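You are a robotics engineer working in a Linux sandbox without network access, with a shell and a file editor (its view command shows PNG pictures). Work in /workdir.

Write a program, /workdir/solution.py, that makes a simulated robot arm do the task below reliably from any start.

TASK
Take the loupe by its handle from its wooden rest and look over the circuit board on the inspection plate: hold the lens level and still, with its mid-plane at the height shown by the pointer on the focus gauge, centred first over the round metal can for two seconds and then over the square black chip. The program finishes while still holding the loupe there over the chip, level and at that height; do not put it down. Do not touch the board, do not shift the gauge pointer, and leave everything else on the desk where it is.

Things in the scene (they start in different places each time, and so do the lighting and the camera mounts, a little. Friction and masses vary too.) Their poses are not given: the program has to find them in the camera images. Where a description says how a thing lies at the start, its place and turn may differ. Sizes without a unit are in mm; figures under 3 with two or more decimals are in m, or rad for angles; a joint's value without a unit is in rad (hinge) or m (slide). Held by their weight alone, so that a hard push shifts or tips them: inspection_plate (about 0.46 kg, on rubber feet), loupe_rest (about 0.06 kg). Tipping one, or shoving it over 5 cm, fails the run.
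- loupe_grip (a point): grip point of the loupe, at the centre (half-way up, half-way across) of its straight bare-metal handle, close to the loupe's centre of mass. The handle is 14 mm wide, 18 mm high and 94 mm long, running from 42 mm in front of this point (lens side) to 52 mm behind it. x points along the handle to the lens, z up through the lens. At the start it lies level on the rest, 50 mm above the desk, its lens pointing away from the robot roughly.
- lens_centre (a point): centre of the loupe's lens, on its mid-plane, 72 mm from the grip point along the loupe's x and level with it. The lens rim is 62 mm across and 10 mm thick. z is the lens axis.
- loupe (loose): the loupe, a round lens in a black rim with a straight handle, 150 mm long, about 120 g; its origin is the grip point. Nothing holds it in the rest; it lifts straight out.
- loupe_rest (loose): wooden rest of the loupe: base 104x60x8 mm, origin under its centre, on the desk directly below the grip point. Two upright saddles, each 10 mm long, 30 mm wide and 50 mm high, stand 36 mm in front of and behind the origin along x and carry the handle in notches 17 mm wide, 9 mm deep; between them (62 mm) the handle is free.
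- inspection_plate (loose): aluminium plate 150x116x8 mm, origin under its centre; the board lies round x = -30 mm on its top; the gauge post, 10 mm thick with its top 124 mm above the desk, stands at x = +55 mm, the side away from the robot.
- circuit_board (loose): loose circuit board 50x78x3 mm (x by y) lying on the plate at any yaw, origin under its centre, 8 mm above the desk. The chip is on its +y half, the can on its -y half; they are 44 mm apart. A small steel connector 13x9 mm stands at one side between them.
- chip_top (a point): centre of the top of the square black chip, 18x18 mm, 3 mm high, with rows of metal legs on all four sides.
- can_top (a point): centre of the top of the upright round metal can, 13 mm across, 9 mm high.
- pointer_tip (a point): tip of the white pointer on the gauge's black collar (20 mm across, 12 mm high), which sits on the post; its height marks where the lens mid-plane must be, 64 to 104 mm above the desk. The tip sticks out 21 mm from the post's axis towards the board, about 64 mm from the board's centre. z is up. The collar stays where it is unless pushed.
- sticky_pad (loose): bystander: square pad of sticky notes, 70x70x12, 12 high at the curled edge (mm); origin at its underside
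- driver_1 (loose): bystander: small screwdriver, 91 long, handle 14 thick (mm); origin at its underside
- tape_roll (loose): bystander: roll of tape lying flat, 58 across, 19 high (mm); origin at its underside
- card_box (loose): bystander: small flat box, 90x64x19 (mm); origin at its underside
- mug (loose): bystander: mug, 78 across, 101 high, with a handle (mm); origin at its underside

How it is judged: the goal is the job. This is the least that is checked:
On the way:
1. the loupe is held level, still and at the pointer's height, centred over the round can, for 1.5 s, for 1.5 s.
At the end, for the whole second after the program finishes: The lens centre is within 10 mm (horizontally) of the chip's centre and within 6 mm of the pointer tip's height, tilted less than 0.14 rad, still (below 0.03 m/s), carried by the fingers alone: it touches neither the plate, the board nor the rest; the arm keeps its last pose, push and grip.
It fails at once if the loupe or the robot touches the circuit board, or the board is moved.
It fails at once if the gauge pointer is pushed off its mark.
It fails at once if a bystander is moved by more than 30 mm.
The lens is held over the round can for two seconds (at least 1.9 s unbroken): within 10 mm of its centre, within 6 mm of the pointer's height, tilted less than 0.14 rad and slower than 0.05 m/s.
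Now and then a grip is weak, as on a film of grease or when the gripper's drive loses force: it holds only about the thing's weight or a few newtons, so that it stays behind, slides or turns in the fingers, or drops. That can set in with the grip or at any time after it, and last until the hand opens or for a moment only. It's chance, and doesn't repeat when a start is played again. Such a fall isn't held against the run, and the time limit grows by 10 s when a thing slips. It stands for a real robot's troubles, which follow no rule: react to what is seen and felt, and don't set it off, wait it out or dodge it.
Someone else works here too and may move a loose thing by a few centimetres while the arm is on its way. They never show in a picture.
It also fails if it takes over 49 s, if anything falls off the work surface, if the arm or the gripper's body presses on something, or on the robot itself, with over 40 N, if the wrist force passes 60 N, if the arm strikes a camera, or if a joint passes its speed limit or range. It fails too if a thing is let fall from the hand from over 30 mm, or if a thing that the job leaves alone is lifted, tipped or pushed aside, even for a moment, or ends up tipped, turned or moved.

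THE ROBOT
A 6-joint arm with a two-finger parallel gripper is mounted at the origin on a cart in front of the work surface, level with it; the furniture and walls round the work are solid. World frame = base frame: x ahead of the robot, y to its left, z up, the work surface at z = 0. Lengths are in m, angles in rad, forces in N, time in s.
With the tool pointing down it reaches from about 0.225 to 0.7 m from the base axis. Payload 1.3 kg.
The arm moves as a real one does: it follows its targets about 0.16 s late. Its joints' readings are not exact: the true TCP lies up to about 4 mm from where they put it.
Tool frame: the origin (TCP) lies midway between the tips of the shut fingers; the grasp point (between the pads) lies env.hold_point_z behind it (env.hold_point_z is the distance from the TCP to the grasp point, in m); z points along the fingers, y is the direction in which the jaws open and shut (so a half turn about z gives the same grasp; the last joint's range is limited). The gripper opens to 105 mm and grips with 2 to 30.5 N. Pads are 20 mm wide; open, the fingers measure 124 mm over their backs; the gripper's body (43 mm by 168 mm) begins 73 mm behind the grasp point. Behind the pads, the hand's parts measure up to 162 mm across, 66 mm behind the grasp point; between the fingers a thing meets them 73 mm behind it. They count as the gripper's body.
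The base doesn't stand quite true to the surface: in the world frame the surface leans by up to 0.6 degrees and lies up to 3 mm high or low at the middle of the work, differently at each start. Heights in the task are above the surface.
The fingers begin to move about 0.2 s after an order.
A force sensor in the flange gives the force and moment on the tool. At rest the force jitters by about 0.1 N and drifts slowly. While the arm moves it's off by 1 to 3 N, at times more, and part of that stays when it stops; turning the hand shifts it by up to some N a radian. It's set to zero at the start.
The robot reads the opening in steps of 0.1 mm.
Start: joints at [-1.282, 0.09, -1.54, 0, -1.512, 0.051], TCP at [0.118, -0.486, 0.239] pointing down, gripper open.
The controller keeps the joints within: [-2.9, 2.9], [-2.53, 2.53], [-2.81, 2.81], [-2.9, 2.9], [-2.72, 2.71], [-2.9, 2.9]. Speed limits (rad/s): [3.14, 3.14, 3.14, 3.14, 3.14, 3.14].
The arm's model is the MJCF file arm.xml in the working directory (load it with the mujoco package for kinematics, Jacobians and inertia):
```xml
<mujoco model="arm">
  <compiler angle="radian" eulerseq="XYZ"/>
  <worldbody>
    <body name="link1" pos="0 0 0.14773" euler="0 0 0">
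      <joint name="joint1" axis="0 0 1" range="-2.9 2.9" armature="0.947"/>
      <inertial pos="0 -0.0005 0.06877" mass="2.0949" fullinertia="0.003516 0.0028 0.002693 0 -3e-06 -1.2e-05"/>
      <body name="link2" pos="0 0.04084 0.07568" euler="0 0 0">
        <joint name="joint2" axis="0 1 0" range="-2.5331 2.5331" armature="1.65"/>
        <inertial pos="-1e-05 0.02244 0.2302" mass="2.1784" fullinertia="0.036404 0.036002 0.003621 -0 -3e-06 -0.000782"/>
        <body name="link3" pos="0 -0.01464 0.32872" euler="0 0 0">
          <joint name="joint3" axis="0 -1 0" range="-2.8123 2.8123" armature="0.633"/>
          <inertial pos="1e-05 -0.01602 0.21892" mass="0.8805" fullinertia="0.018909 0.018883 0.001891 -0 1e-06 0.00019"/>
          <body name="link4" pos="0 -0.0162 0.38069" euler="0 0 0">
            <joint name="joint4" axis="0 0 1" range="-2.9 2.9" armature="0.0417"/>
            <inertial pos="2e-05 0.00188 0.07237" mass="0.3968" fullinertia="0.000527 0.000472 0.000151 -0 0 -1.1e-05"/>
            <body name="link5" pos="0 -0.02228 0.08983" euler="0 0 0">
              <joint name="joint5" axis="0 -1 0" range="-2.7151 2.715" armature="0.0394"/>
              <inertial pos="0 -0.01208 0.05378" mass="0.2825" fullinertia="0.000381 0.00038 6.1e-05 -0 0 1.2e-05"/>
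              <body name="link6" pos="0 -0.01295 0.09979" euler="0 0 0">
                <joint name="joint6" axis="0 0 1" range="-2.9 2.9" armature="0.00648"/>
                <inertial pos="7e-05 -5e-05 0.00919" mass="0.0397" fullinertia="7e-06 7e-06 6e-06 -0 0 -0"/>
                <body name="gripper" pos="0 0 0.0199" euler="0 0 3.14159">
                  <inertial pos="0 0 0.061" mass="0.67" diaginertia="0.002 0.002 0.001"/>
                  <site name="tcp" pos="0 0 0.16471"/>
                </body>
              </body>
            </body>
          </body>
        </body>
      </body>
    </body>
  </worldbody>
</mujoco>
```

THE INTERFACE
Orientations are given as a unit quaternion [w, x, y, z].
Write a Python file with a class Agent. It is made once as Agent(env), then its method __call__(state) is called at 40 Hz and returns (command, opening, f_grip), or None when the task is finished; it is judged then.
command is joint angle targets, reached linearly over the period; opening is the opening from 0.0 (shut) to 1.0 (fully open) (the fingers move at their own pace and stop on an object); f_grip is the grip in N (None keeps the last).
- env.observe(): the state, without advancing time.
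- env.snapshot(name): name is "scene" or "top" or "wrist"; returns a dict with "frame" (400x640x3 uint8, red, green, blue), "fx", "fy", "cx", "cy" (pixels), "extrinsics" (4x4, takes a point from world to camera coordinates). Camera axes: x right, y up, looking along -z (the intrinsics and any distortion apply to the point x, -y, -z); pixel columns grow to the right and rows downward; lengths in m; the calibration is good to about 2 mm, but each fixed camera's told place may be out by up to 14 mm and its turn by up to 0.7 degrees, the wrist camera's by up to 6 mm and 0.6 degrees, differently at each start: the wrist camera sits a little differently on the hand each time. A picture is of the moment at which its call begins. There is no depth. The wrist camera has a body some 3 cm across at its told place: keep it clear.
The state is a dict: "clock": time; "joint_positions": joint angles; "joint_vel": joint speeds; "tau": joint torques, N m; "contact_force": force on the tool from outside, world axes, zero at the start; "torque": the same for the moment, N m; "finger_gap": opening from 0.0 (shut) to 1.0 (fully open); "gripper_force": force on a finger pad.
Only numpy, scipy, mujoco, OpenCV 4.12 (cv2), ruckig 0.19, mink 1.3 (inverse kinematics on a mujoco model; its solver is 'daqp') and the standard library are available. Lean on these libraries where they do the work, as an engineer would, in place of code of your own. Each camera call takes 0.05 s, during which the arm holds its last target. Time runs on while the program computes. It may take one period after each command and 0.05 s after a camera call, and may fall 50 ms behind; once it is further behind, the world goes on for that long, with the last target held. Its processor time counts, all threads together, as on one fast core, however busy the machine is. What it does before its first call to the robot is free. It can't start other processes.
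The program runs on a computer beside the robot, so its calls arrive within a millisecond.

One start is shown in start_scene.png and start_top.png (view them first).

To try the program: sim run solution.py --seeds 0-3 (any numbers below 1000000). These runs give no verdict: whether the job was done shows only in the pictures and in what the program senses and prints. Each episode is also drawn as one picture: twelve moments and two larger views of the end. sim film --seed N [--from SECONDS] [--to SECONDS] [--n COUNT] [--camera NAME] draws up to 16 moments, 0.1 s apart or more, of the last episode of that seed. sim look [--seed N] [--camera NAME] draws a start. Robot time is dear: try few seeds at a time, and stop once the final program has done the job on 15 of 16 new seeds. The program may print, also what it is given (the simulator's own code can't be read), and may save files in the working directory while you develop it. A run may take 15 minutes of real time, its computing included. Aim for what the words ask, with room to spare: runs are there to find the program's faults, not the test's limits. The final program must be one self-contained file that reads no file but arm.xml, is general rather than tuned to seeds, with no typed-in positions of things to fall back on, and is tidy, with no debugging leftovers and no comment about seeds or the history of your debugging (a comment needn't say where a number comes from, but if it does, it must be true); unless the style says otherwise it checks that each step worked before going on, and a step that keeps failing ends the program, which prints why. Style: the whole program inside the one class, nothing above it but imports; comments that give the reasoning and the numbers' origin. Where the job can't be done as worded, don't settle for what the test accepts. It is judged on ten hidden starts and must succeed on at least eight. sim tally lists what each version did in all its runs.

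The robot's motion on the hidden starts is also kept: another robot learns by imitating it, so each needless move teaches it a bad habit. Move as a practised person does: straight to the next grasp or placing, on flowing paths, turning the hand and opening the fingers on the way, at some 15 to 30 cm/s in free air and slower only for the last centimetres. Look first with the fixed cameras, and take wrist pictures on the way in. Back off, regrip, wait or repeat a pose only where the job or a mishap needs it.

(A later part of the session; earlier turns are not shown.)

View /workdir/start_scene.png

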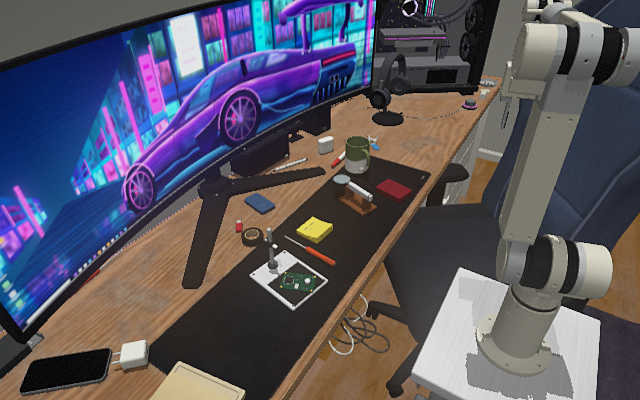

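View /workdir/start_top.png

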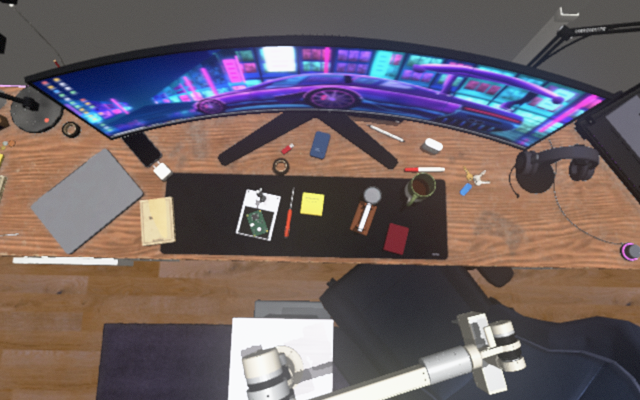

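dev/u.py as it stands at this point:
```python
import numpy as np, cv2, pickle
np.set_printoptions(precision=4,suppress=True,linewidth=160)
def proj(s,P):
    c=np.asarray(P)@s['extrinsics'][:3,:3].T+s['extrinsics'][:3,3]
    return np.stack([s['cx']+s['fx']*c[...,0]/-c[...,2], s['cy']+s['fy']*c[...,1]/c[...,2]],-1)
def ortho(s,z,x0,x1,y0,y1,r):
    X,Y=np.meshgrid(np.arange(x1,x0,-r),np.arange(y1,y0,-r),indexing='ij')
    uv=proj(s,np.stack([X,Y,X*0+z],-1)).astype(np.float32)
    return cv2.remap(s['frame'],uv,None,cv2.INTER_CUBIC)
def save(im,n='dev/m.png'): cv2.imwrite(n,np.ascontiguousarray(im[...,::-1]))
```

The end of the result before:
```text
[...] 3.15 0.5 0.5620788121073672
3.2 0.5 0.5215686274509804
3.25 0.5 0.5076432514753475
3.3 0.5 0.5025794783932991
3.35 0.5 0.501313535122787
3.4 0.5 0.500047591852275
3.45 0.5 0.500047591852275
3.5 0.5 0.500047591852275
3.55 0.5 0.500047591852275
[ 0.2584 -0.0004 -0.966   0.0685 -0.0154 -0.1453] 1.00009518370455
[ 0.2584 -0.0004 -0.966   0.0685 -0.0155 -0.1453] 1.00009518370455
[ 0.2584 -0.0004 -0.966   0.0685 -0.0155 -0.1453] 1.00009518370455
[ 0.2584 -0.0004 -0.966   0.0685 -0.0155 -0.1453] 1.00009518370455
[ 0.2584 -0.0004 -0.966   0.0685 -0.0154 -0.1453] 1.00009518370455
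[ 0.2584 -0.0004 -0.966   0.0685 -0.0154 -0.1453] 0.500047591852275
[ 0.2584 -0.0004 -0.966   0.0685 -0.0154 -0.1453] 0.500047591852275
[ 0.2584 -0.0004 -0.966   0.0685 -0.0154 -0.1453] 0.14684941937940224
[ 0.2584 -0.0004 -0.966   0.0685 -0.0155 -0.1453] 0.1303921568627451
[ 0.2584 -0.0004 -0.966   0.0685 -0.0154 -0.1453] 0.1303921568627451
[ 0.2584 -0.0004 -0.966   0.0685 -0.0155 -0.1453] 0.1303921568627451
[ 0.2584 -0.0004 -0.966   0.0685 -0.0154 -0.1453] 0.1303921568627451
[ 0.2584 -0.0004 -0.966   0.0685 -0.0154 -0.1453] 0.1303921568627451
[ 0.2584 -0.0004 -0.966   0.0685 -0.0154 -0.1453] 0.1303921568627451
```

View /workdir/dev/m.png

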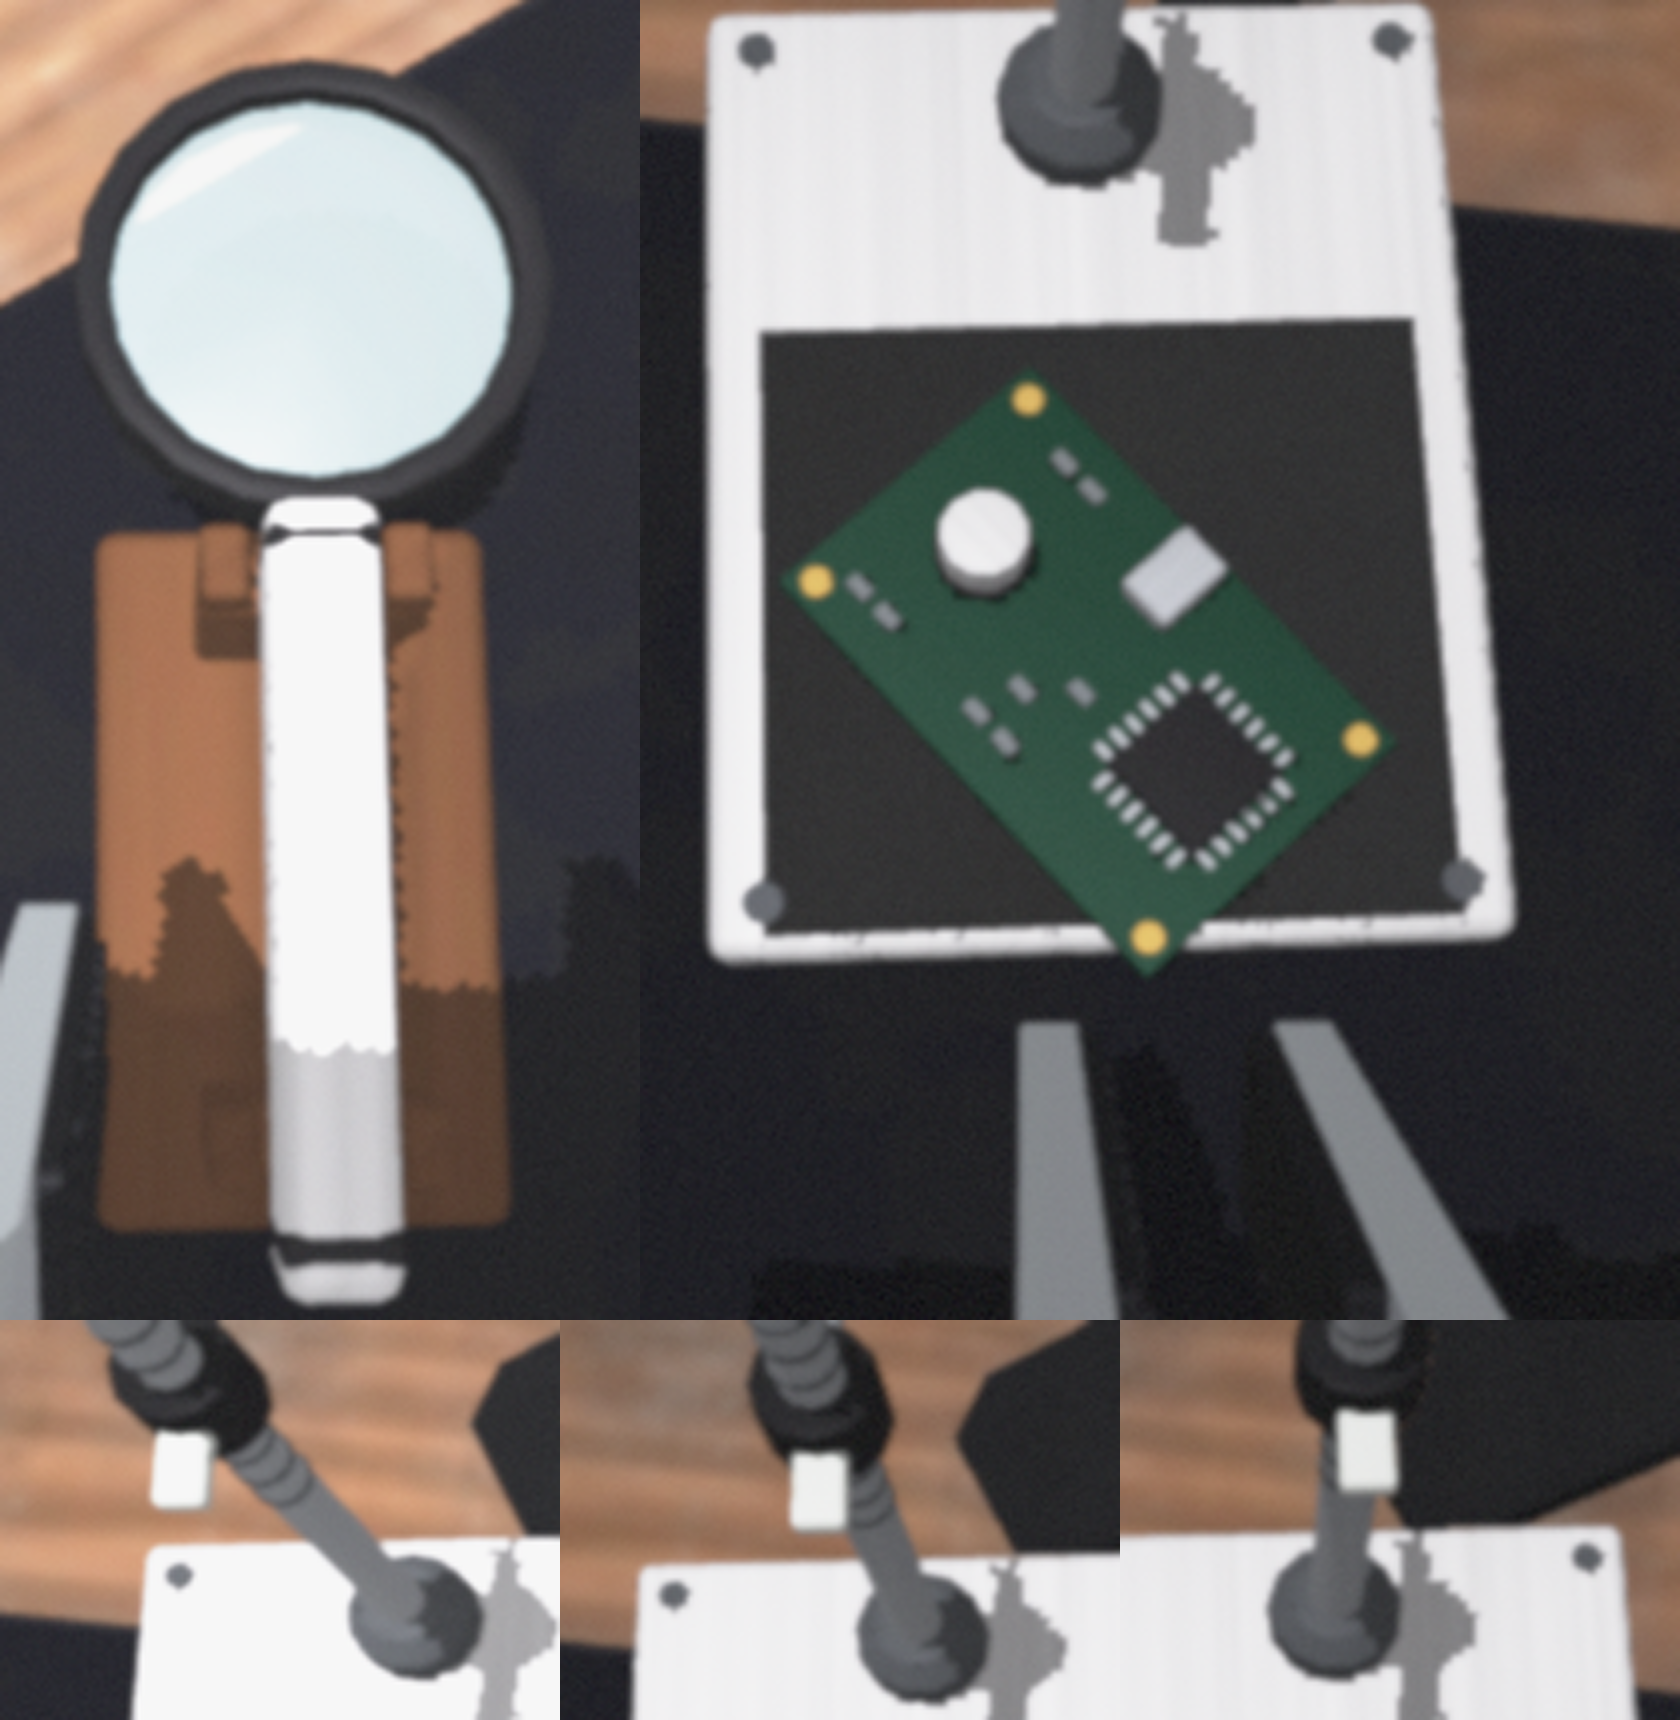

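```bash
cd /workdir; cat > dev/geo.py <<'E'
from u import *
from scipy.optimize import least_squares
from scipy.spatial.transform import Rotation as Ro
import mujoco
p,l=pickle.load(open('data/p1.pkl','rb'))
m=mujoco.MjModel.from_xml_path('arm.xml');D=mujoco.MjData(m)
def tool(s):
  D.qpos[:]=s['state']['joint_positions'];mujoco.mj_kinematics(m,D)
  T=np.eye(4);T[:3,:3]=D.site_xmat[0].reshape(3,3);T[:3,3]=D.site_xpos[0];return T
if __name__=='__main__':
  z=lambda i,x,y,w,h,k: cv2.resize((255*(p[i]['frame'][y:y+h,x:x+w]/255.)**.6).astype('u1'),None,fx=k,fy=k,interpolation=cv2.INTER_CUBIC)
  save(np.vstack([z(i,160,240,440,160,4) for i in (3,6,7,15)]))
E
python dev/geo.py
```

View /workdir/dev/m.png

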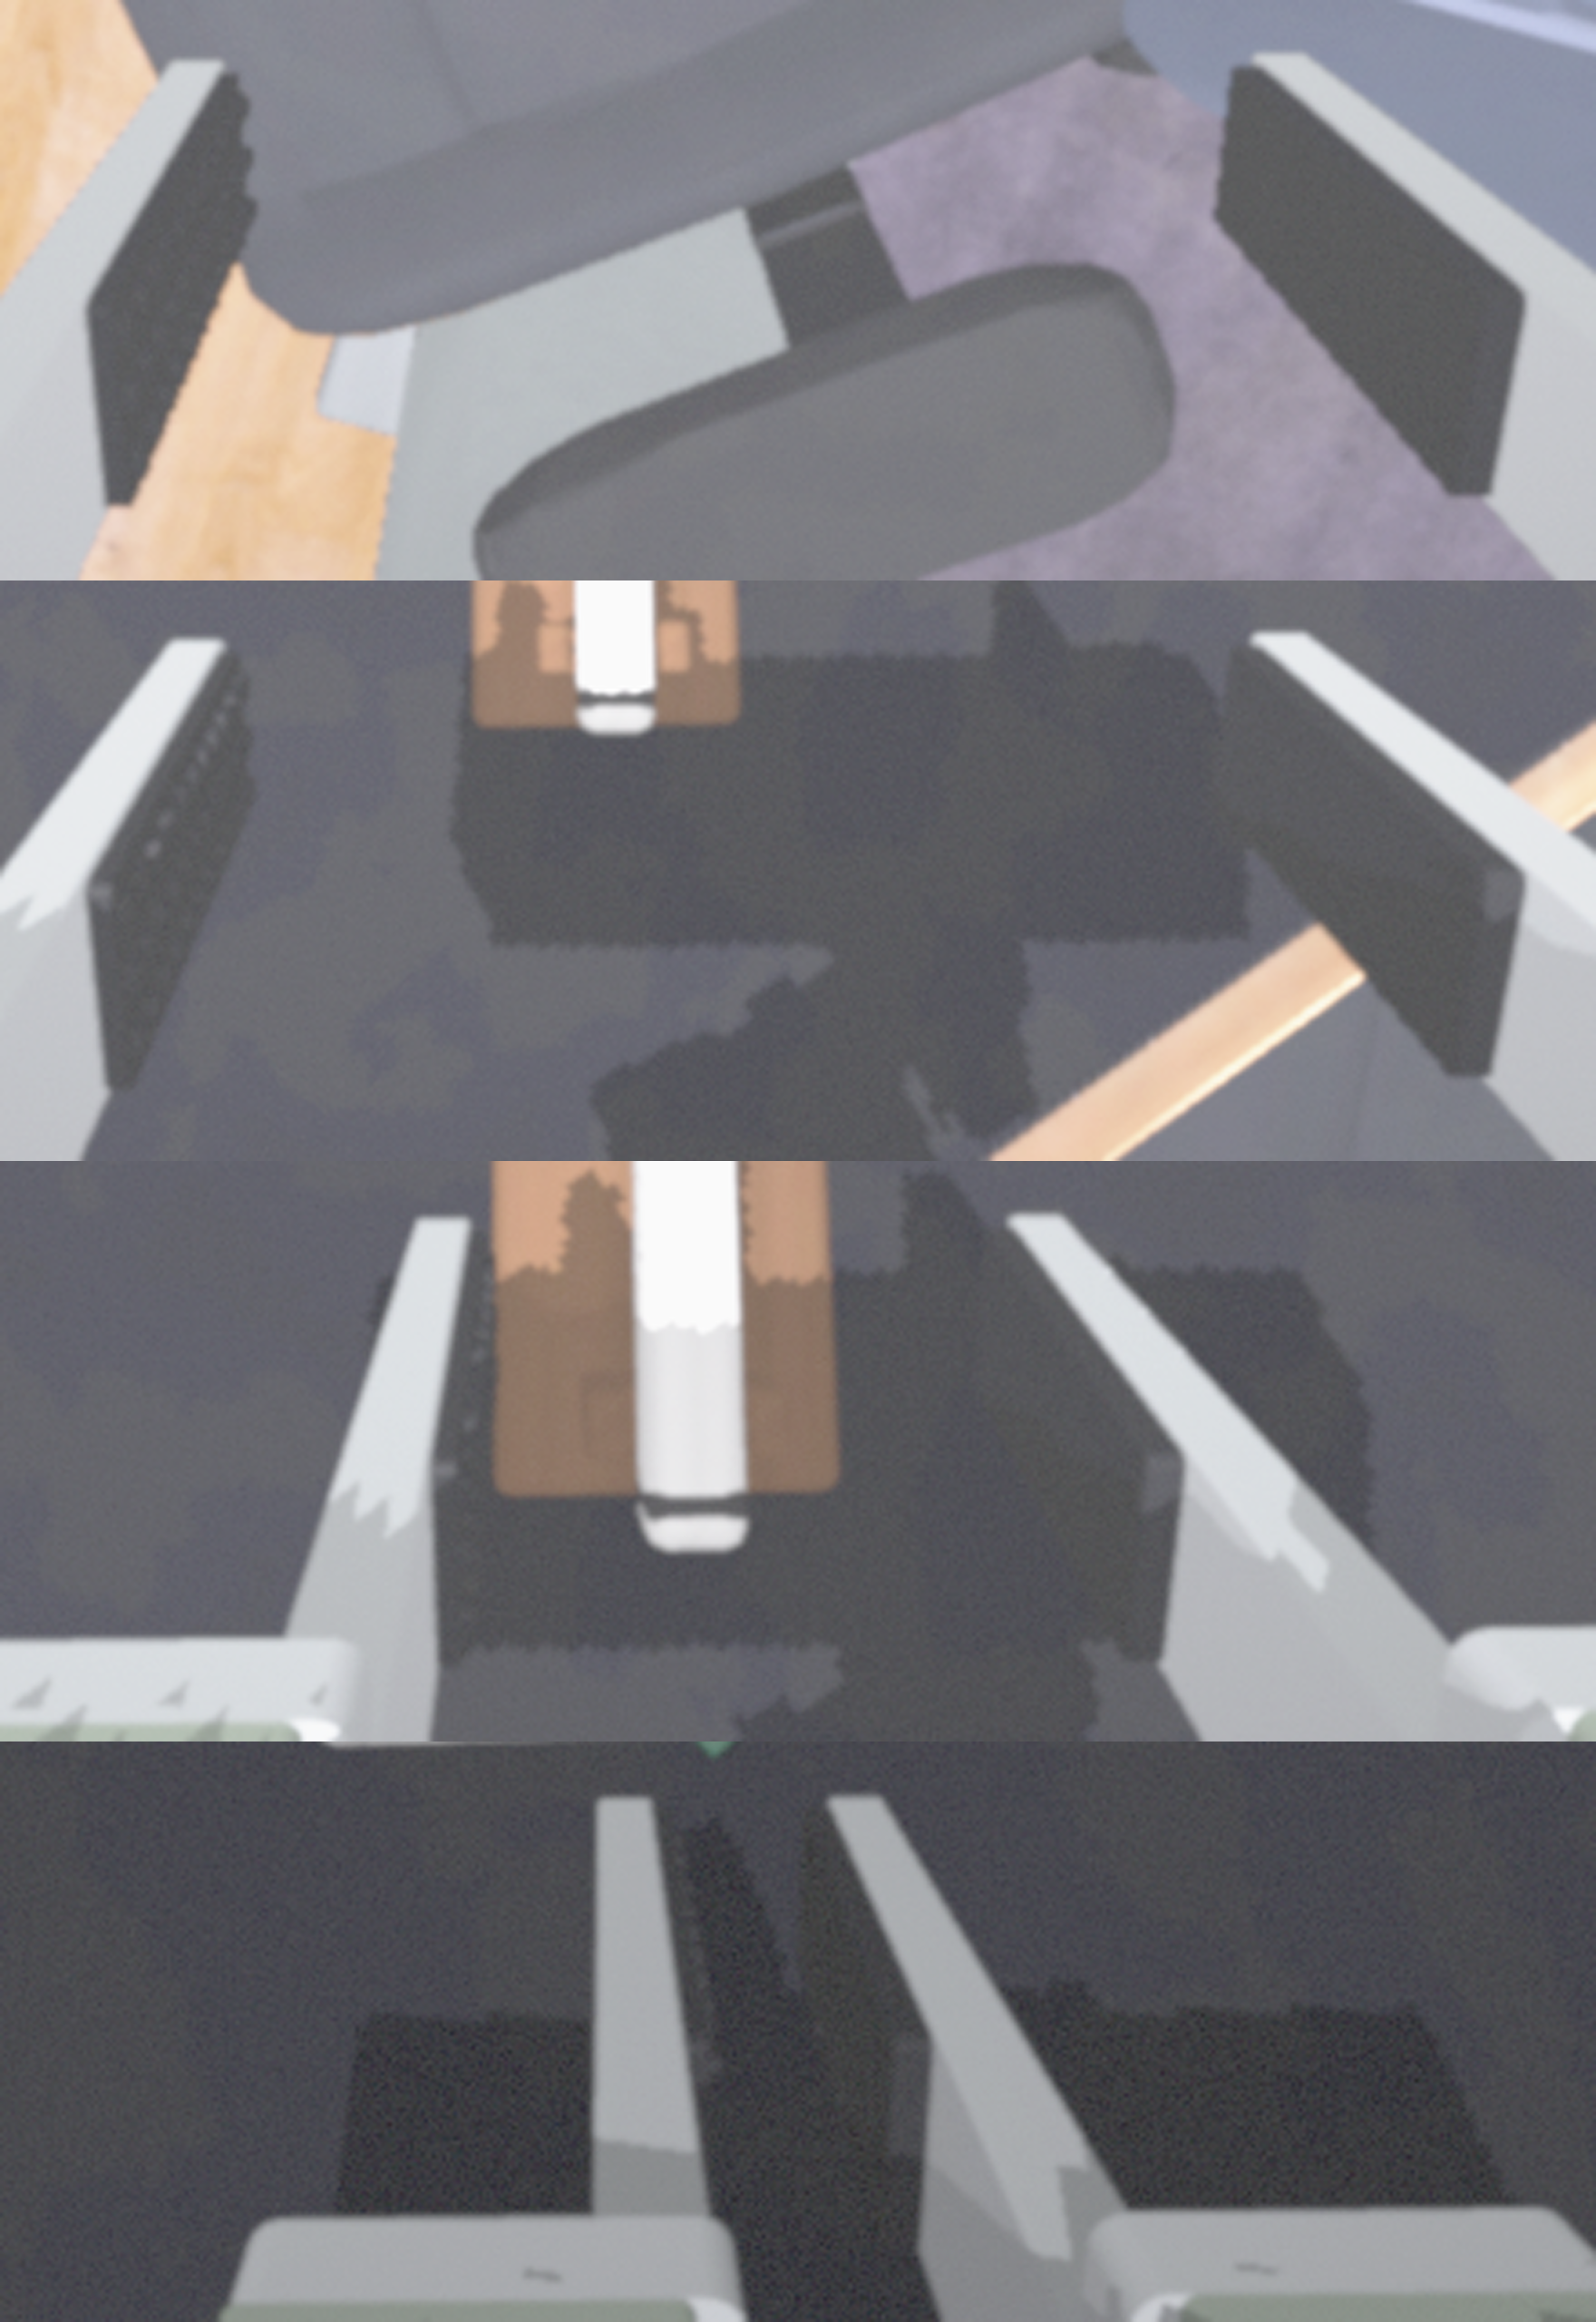

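```bash
cd /workdir; cat > dev/g2.py <<'E'
from geo import *
obs={.105:[(224,61),(86,305),(107,507),(1250,55),(1526,293),(1490,495)],.0525:[(471,58),(432,301),(440,505),(1005,54),(1186,293),(1160,500)],.0137:[(653,56),None,None,(826,54),(933,293),(918,505)]}
s=p[2];Ec=s['extrinsics']@tool(s)
def res(x):
    E=Ec.copy();C=np.eye(4);C[:3,:3]=Ro.from_rotvec(x[3:6]).as_matrix();E=C@E;E[:3,3]+=E[:3,:3]@x[:3]
    t,xa,xb,L,t2=x[6:];r=[]
    for g,o in obs.items():
        P=[(a,sg*(g/2+tt),z) for sg in(-1,1) for a,tt,z in((xa,t,0),(xb,t2,-L),(-xb,t2,-L))]
        uv=proj(dict(s,extrinsics=E),P)
        for a,b in zip(uv,o):
            if b: r+=list(a-(np.array(b)/3.627+[159.5,239.5]))
    return np.r_[r,x[3:6]/.006*.5]
r=least_squares(res,[0,0,0,0,0,0,.002,.01,.01,.03,.002]);print(r.x*1000,r.fun)
E
python dev/g2.py
cat > dev/g3.py <<'E'
from geo import *
save(np.hstack([ortho(p[15],0.008,.47,.66,.15,.31,.0002),ortho(p[8],0.052,.44,.63,-.28,-.12,.0002)]))
E
python dev/g3.py
```

View /workdir/dev/m.png

```text
[-1.7228  2.8246 -2.5597 -1.0544  8.6501  4.8113  2.4367  9.3685  9.2058 46.0284  2.4729] [ 0.3363 -0.3768 -0.0604 -0.5629  0.0106  0.5487 -0.0173 -0.5399  0.3427 -0.4133 -0.3584  0.3379  0.0655  0.014   0.0865 -0.2195 -0.2481  0.2543  0.3633
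  0.1679 -0.1502  0.3357  0.2751 -0.2059 -0.1186  0.2438 -0.0579  0.488  -0.3008  0.8913 -0.0171 -0.9654 -0.0879  0.7208  0.4009]
Traceback (most recent call last):
  File "/workdir/dev/g3.py", line 2, in <module>
    save(np.hstack([ortho(p[15],0.008,.47,.66,.15,.31,.0002),ortho(p[8],0.052,.44,.63,-.28,-.12,.0002)]))
         ~~~~~~~~~^^^^^^^^^^^^^^^^^^^^^^^^^^^^^^^^^^^^^^^^^^^^^^^^^^^^^^^^^^^^^^^^^^^^^^^^^^^^^^^^^^^^^^
ValueError: all the input array dimensions except for the concatenation axis must match exactly, but along dimension 0, the array at index 0 has size 951 and the array at index 1 has size 950
```

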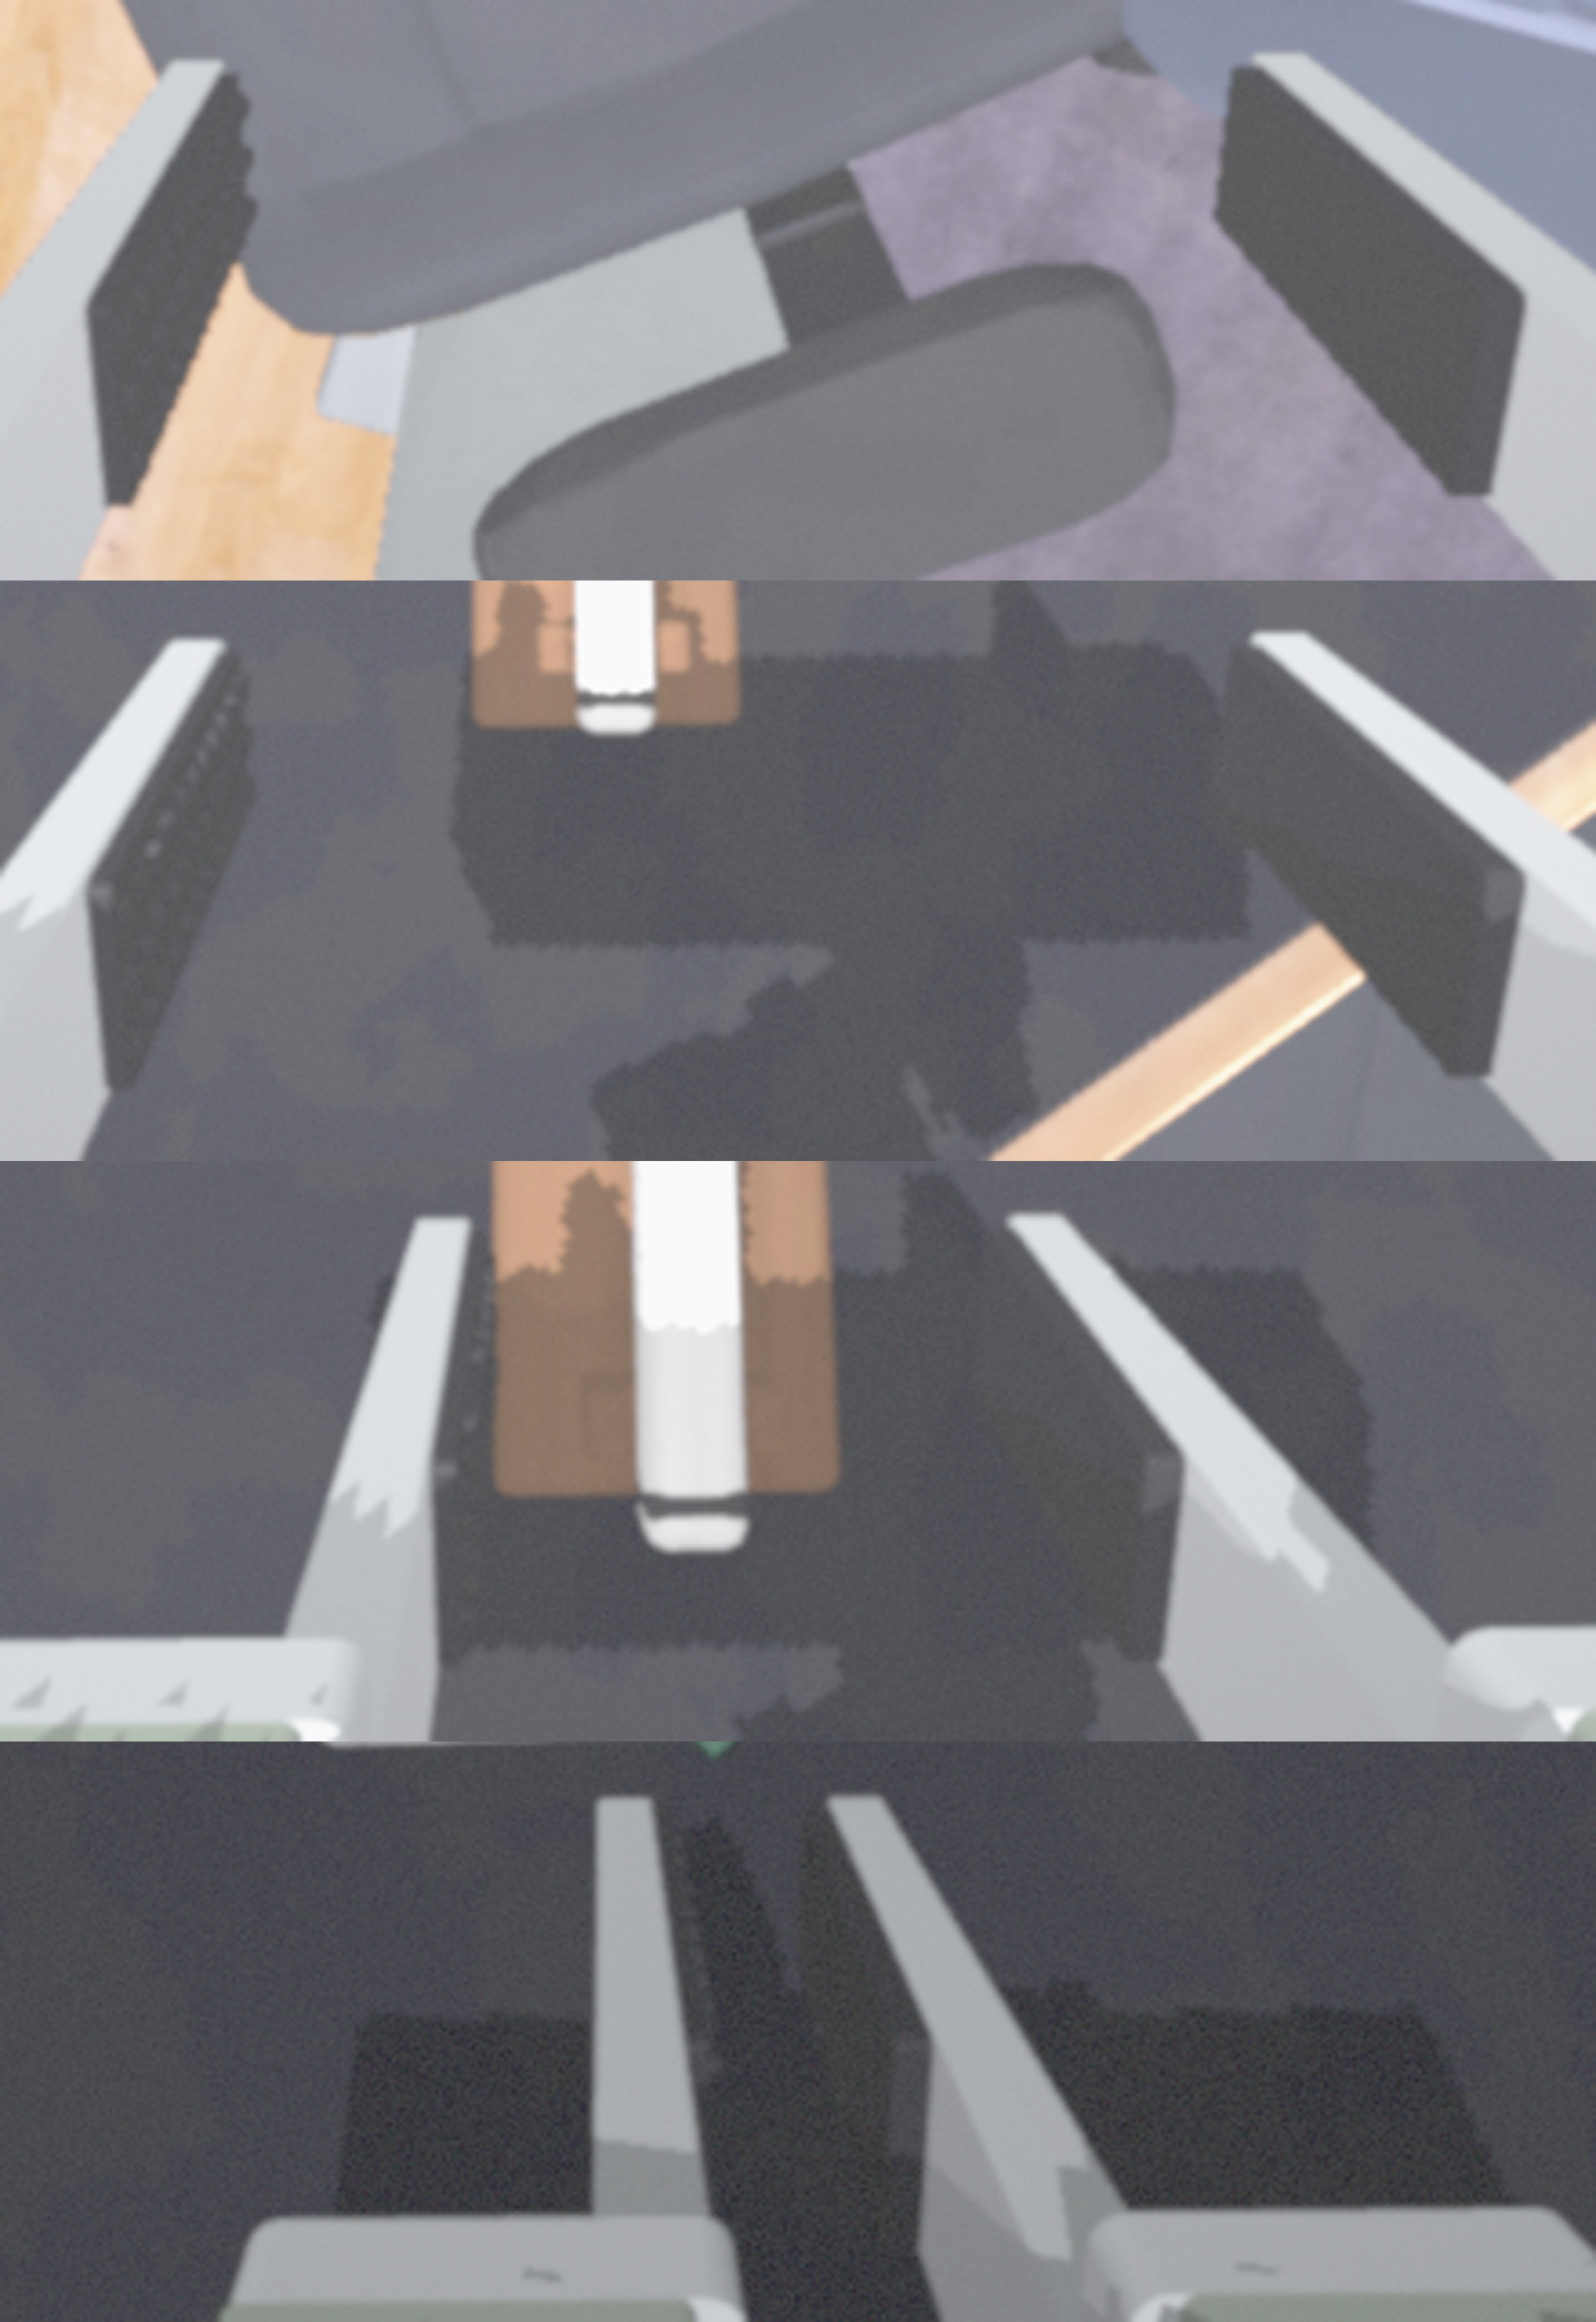

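```bash
cd /workdir; cat > dev/g3.py <<'E'
from geo import *
def pose(x):
    T=np.eye(4);T[:3,:3]=Ro.from_rotvec(x[3:6]).as_matrix();T[:3,3]=x[:3];return T
def line(a,b,n,B):
    u=np.linspace(0,1,n)[:,None];return np.c_[np.array(a)*(1-u)+np.array(b)*u,np.tile((np.array(b)-a)/np.linalg.norm(np.array(b)-a),(n,1)),np.tile(B,(n,1))]
def circ(c,r,n,a0=0,a1=2*np.pi):
    a=np.linspace(a0,a1,n,endpoint=False);o=np.c_[np.cos(a),np.sin(a),0*a];return np.c_[c+r*o,-o[:,1],o[:,0],0*a,-o]
def rect(x0,x1,y0,y1,z,s,n=14,m=4):
    return np.vstack([line([x0+m,y0,z],[x1-m,y0,z],n,[0,s,0]),line([x0+m,y1,z],[x1-m,y1,z],n,[0,-s,0]),line([x0,y0+m,z],[x0,y1-m,z],n,[s,0,0]),line([x1,y0+m,z],[x1,y1-m,z],n,[-s,0,0])])
P0=dict(cx=-1.7,cy=2.8,cz=-2.6,ca=-1,cb=8.6,cc=4.8,px=572,py=232,pz=0,pa=0,pb=0,pc=115,m0=-72,m1=14,mw=50,ox=75,oy=58,oz=7.5,
 h=95,t1=45,tw=4,tz=0,lx=520,ly=-188,lz=50,la=0,lb=0,lc=-570,gr=26,gz=2,hw=7,hz=7.5,he=-52,hf=43,bx=-30,by=0,bc=2300,canx=0,cany=-22,canr=6.5,bw=25,bl=39)
K=list(P0)
def items(x):
    g=dict(zip(K,x));G=lambda *k:np.array([g[i] for i in k]);out=[]
    C=pose(np.r_[0,0,0,G('ca','cb','cc')/1000])
    def V(i):
        s=p[i];T=tool(s);E=C@s['extrinsics']@T;E[:3,3]+=E[:3,:3]@G('cx','cy','cz')/1000
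        return dict(s,extrinsics=E@np.linalg.inv(T))
    TP=pose(G('px','py','pz','pa','pb','pc')/1000);TL=pose(G('lx','ly','lz','la','lb','lc')/1000);TB=TP@pose(np.r_[G('bx','by'),8,0,0,g['bc']]/1000)
    for i in(2,6,7,15):
        gap=p[i]['state']['finger_gap']*52.5+2.45
        out.append((i,V(i),tool(p[i]),np.vstack([np.vstack([line([9.3,s*gap,-4],[9.3,s*gap,-42],14,[0,s,0]),line([7,s*gap,-46],[-7,s*gap,-46],8,[0,s,0])]) for s in(-1,1)])[:14 if i==15 else 99],0))
    for i in(12,13,14,15):
        v=V(i)
        out.append((i,v,TP,np.vstack([rect(g['m0'],g['m1'],-g['mw'],g['mw'],8,-1),rect(-g['ox'],g['ox'],-g['oy'],g['oy'],g['oz'],1)]),0))
        if i<15: out.append((i,v,TP,rect(34,g['t1'],-g['tw'],g['tw'],g['h'],1,5,1.5),0))
        out.append((i,v,TB,rect(-g['bw'],g['bw'],-g['bl'],g['bl'],3,1,m=7),1))
        out.append((i,v,TB,circ([g['canx'],g['cany'],12],g['canr'],16),0))
    for i in(5,6,7,8,10):
        v=V(i);c=np.linalg.inv(v['extrinsics']@TL)[:3,3]*1000
        out.append((i,v,TL,np.vstack([circ([72,0,g['gz']],g['gr'],40)]+[line([-40,s*g['hw'],z],[35,s*g['hw'],z],14,[0,-s,0]) for s in(-1,1) for z in[g['hz']*(1 if c[1]*s<7 else -1)]]+[line([g[k],-4,g['hz']],[g[k],4,g['hz']],4,[s,0,0]) for k,s in(('he',1),('hf',-1))]),0))
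    return out
def uvn(v,T,M):
    W=lambda P:proj(v,P/1000@T[:3,:3].T+T[:3,3]);uv=W(M[:,:3]);t=W(M[:,:3]+M[:,3:6]*.1)-uv;b=W(M[:,:3]+M[:,6:]*.1)-uv
    n=np.c_[-t[:,1],t[:,0]];n/=np.linalg.norm(n,axis=1)[:,None];return uv,n*np.sign((n*b).sum(1))[:,None]
def search(i,ch,uv,n,S):
    f=p[i]['frame'].astype('f4');im=f.min(2) if ch==0 else 4*np.clip(f[...,1]-f[...,0],0,None)
    s=np.arange(-S-2,S+3);q=(uv[:,None]+s[None,:,None]*n[:,None]).astype('f4');pr=cv2.remap(im,q,None,cv2.INTER_LINEAR,borderMode=cv2.BORDER_REPLICATE);g=pr[:,2:]-pr[:,:-2]
    k=g[:,1:-1].argmax(1)+1;r=np.arange(len(k));a,b,c=g[r,k-1],g[r,k],g[r,k+1];d=k-S-1+np.clip(.5*(a-c)/np.minimum(a-2*b+c,-1e-6),-1,1)
    return uv+d[:,None]*n,b>25
x=np.array(list(P0.values()),float);x0=x.copy()
sig=np.array([dict(cx=3,cy=3,cz=3,ca=6,cb=6,cc=6,ox=.1,oy=.1,la=5,lb=5,oz=1,hz=1,hw=.2).get(k,100) for k in K])
for S in(14,10,8,8,5,3,3):
    cs=[]
    for i,v,T,M,ch in items(x):
        uv,n=uvn(v,T,M);cs.append(search(i,ch,uv,n,S)+(n,))
    def res(x):
        return np.concatenate([((uvn(v,T,M)[0]-q)*n).sum(1)*ok for (i,v,T,M,ch),(q,ok,n) in zip(items(x),cs)]+[(x-x0)/sig*.5])
    r=least_squares(res,x,loss='cauchy',f_scale=S/5,max_nfev=8);x=r.x
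print({k:round(float(v),2) for k,v in zip(K,x)},np.median(abs(r.fun)))
ims={}
for i,v,T,M,ch in items(x):
    im=ims.setdefault(i,cv2.resize(p[i]['frame'],None,fx=2,fy=2))
    for u in uvn(v,T,M)[0]: cv2.circle(im,tuple(((u+.5)*2-.5).round().astype(int).tolist()),1,(255,0,255),-1)
save(np.vstack([np.hstack([ims[a][:,:900],ims[b][:,300:]]) for a,b in((12,15),(5,7))]))
E
python dev/g3.py
```

View /workdir/dev/m.png

```text
{'cx': -1.1, 'cy': 3.66, 'cz': -2.75, 'ca': -2.13, 'cb': 11.73, 'cc': -7.37, 'px': 566.22, 'py': 233.01, 'pz': 5.5, 'pa': 8.17, 'pb': -3.44, 'pc': 140.11, 'm0': -71.83, 'm1': 20.0, 'mw': 49.9, 'ox': 75.5, 'oy': 58.32, 'oz': 6.12, 'h': 87.41, 't1': 46.51, 'tw': 4.16, 'tz': 0.0, 'lx': 515.07, 'ly': -188.08, 'lz': 54.43, 'la': 2.38, 'lb': 2.56, 'lc': -552.58, 'gr': 25.76, 'gz': 1.9, 'hw': 7.13, 'hz': 6.73, 'he': -52.15, 'hf': 42.11, 'bx': -33.82, 'by': 2.7, 'bc': 2280.33, 'canx': 0.06, 'cany': -22.13, 'canr': 6.56, 'bw': 25.23, 'bl': 39.31} 0.1594709852696211
```

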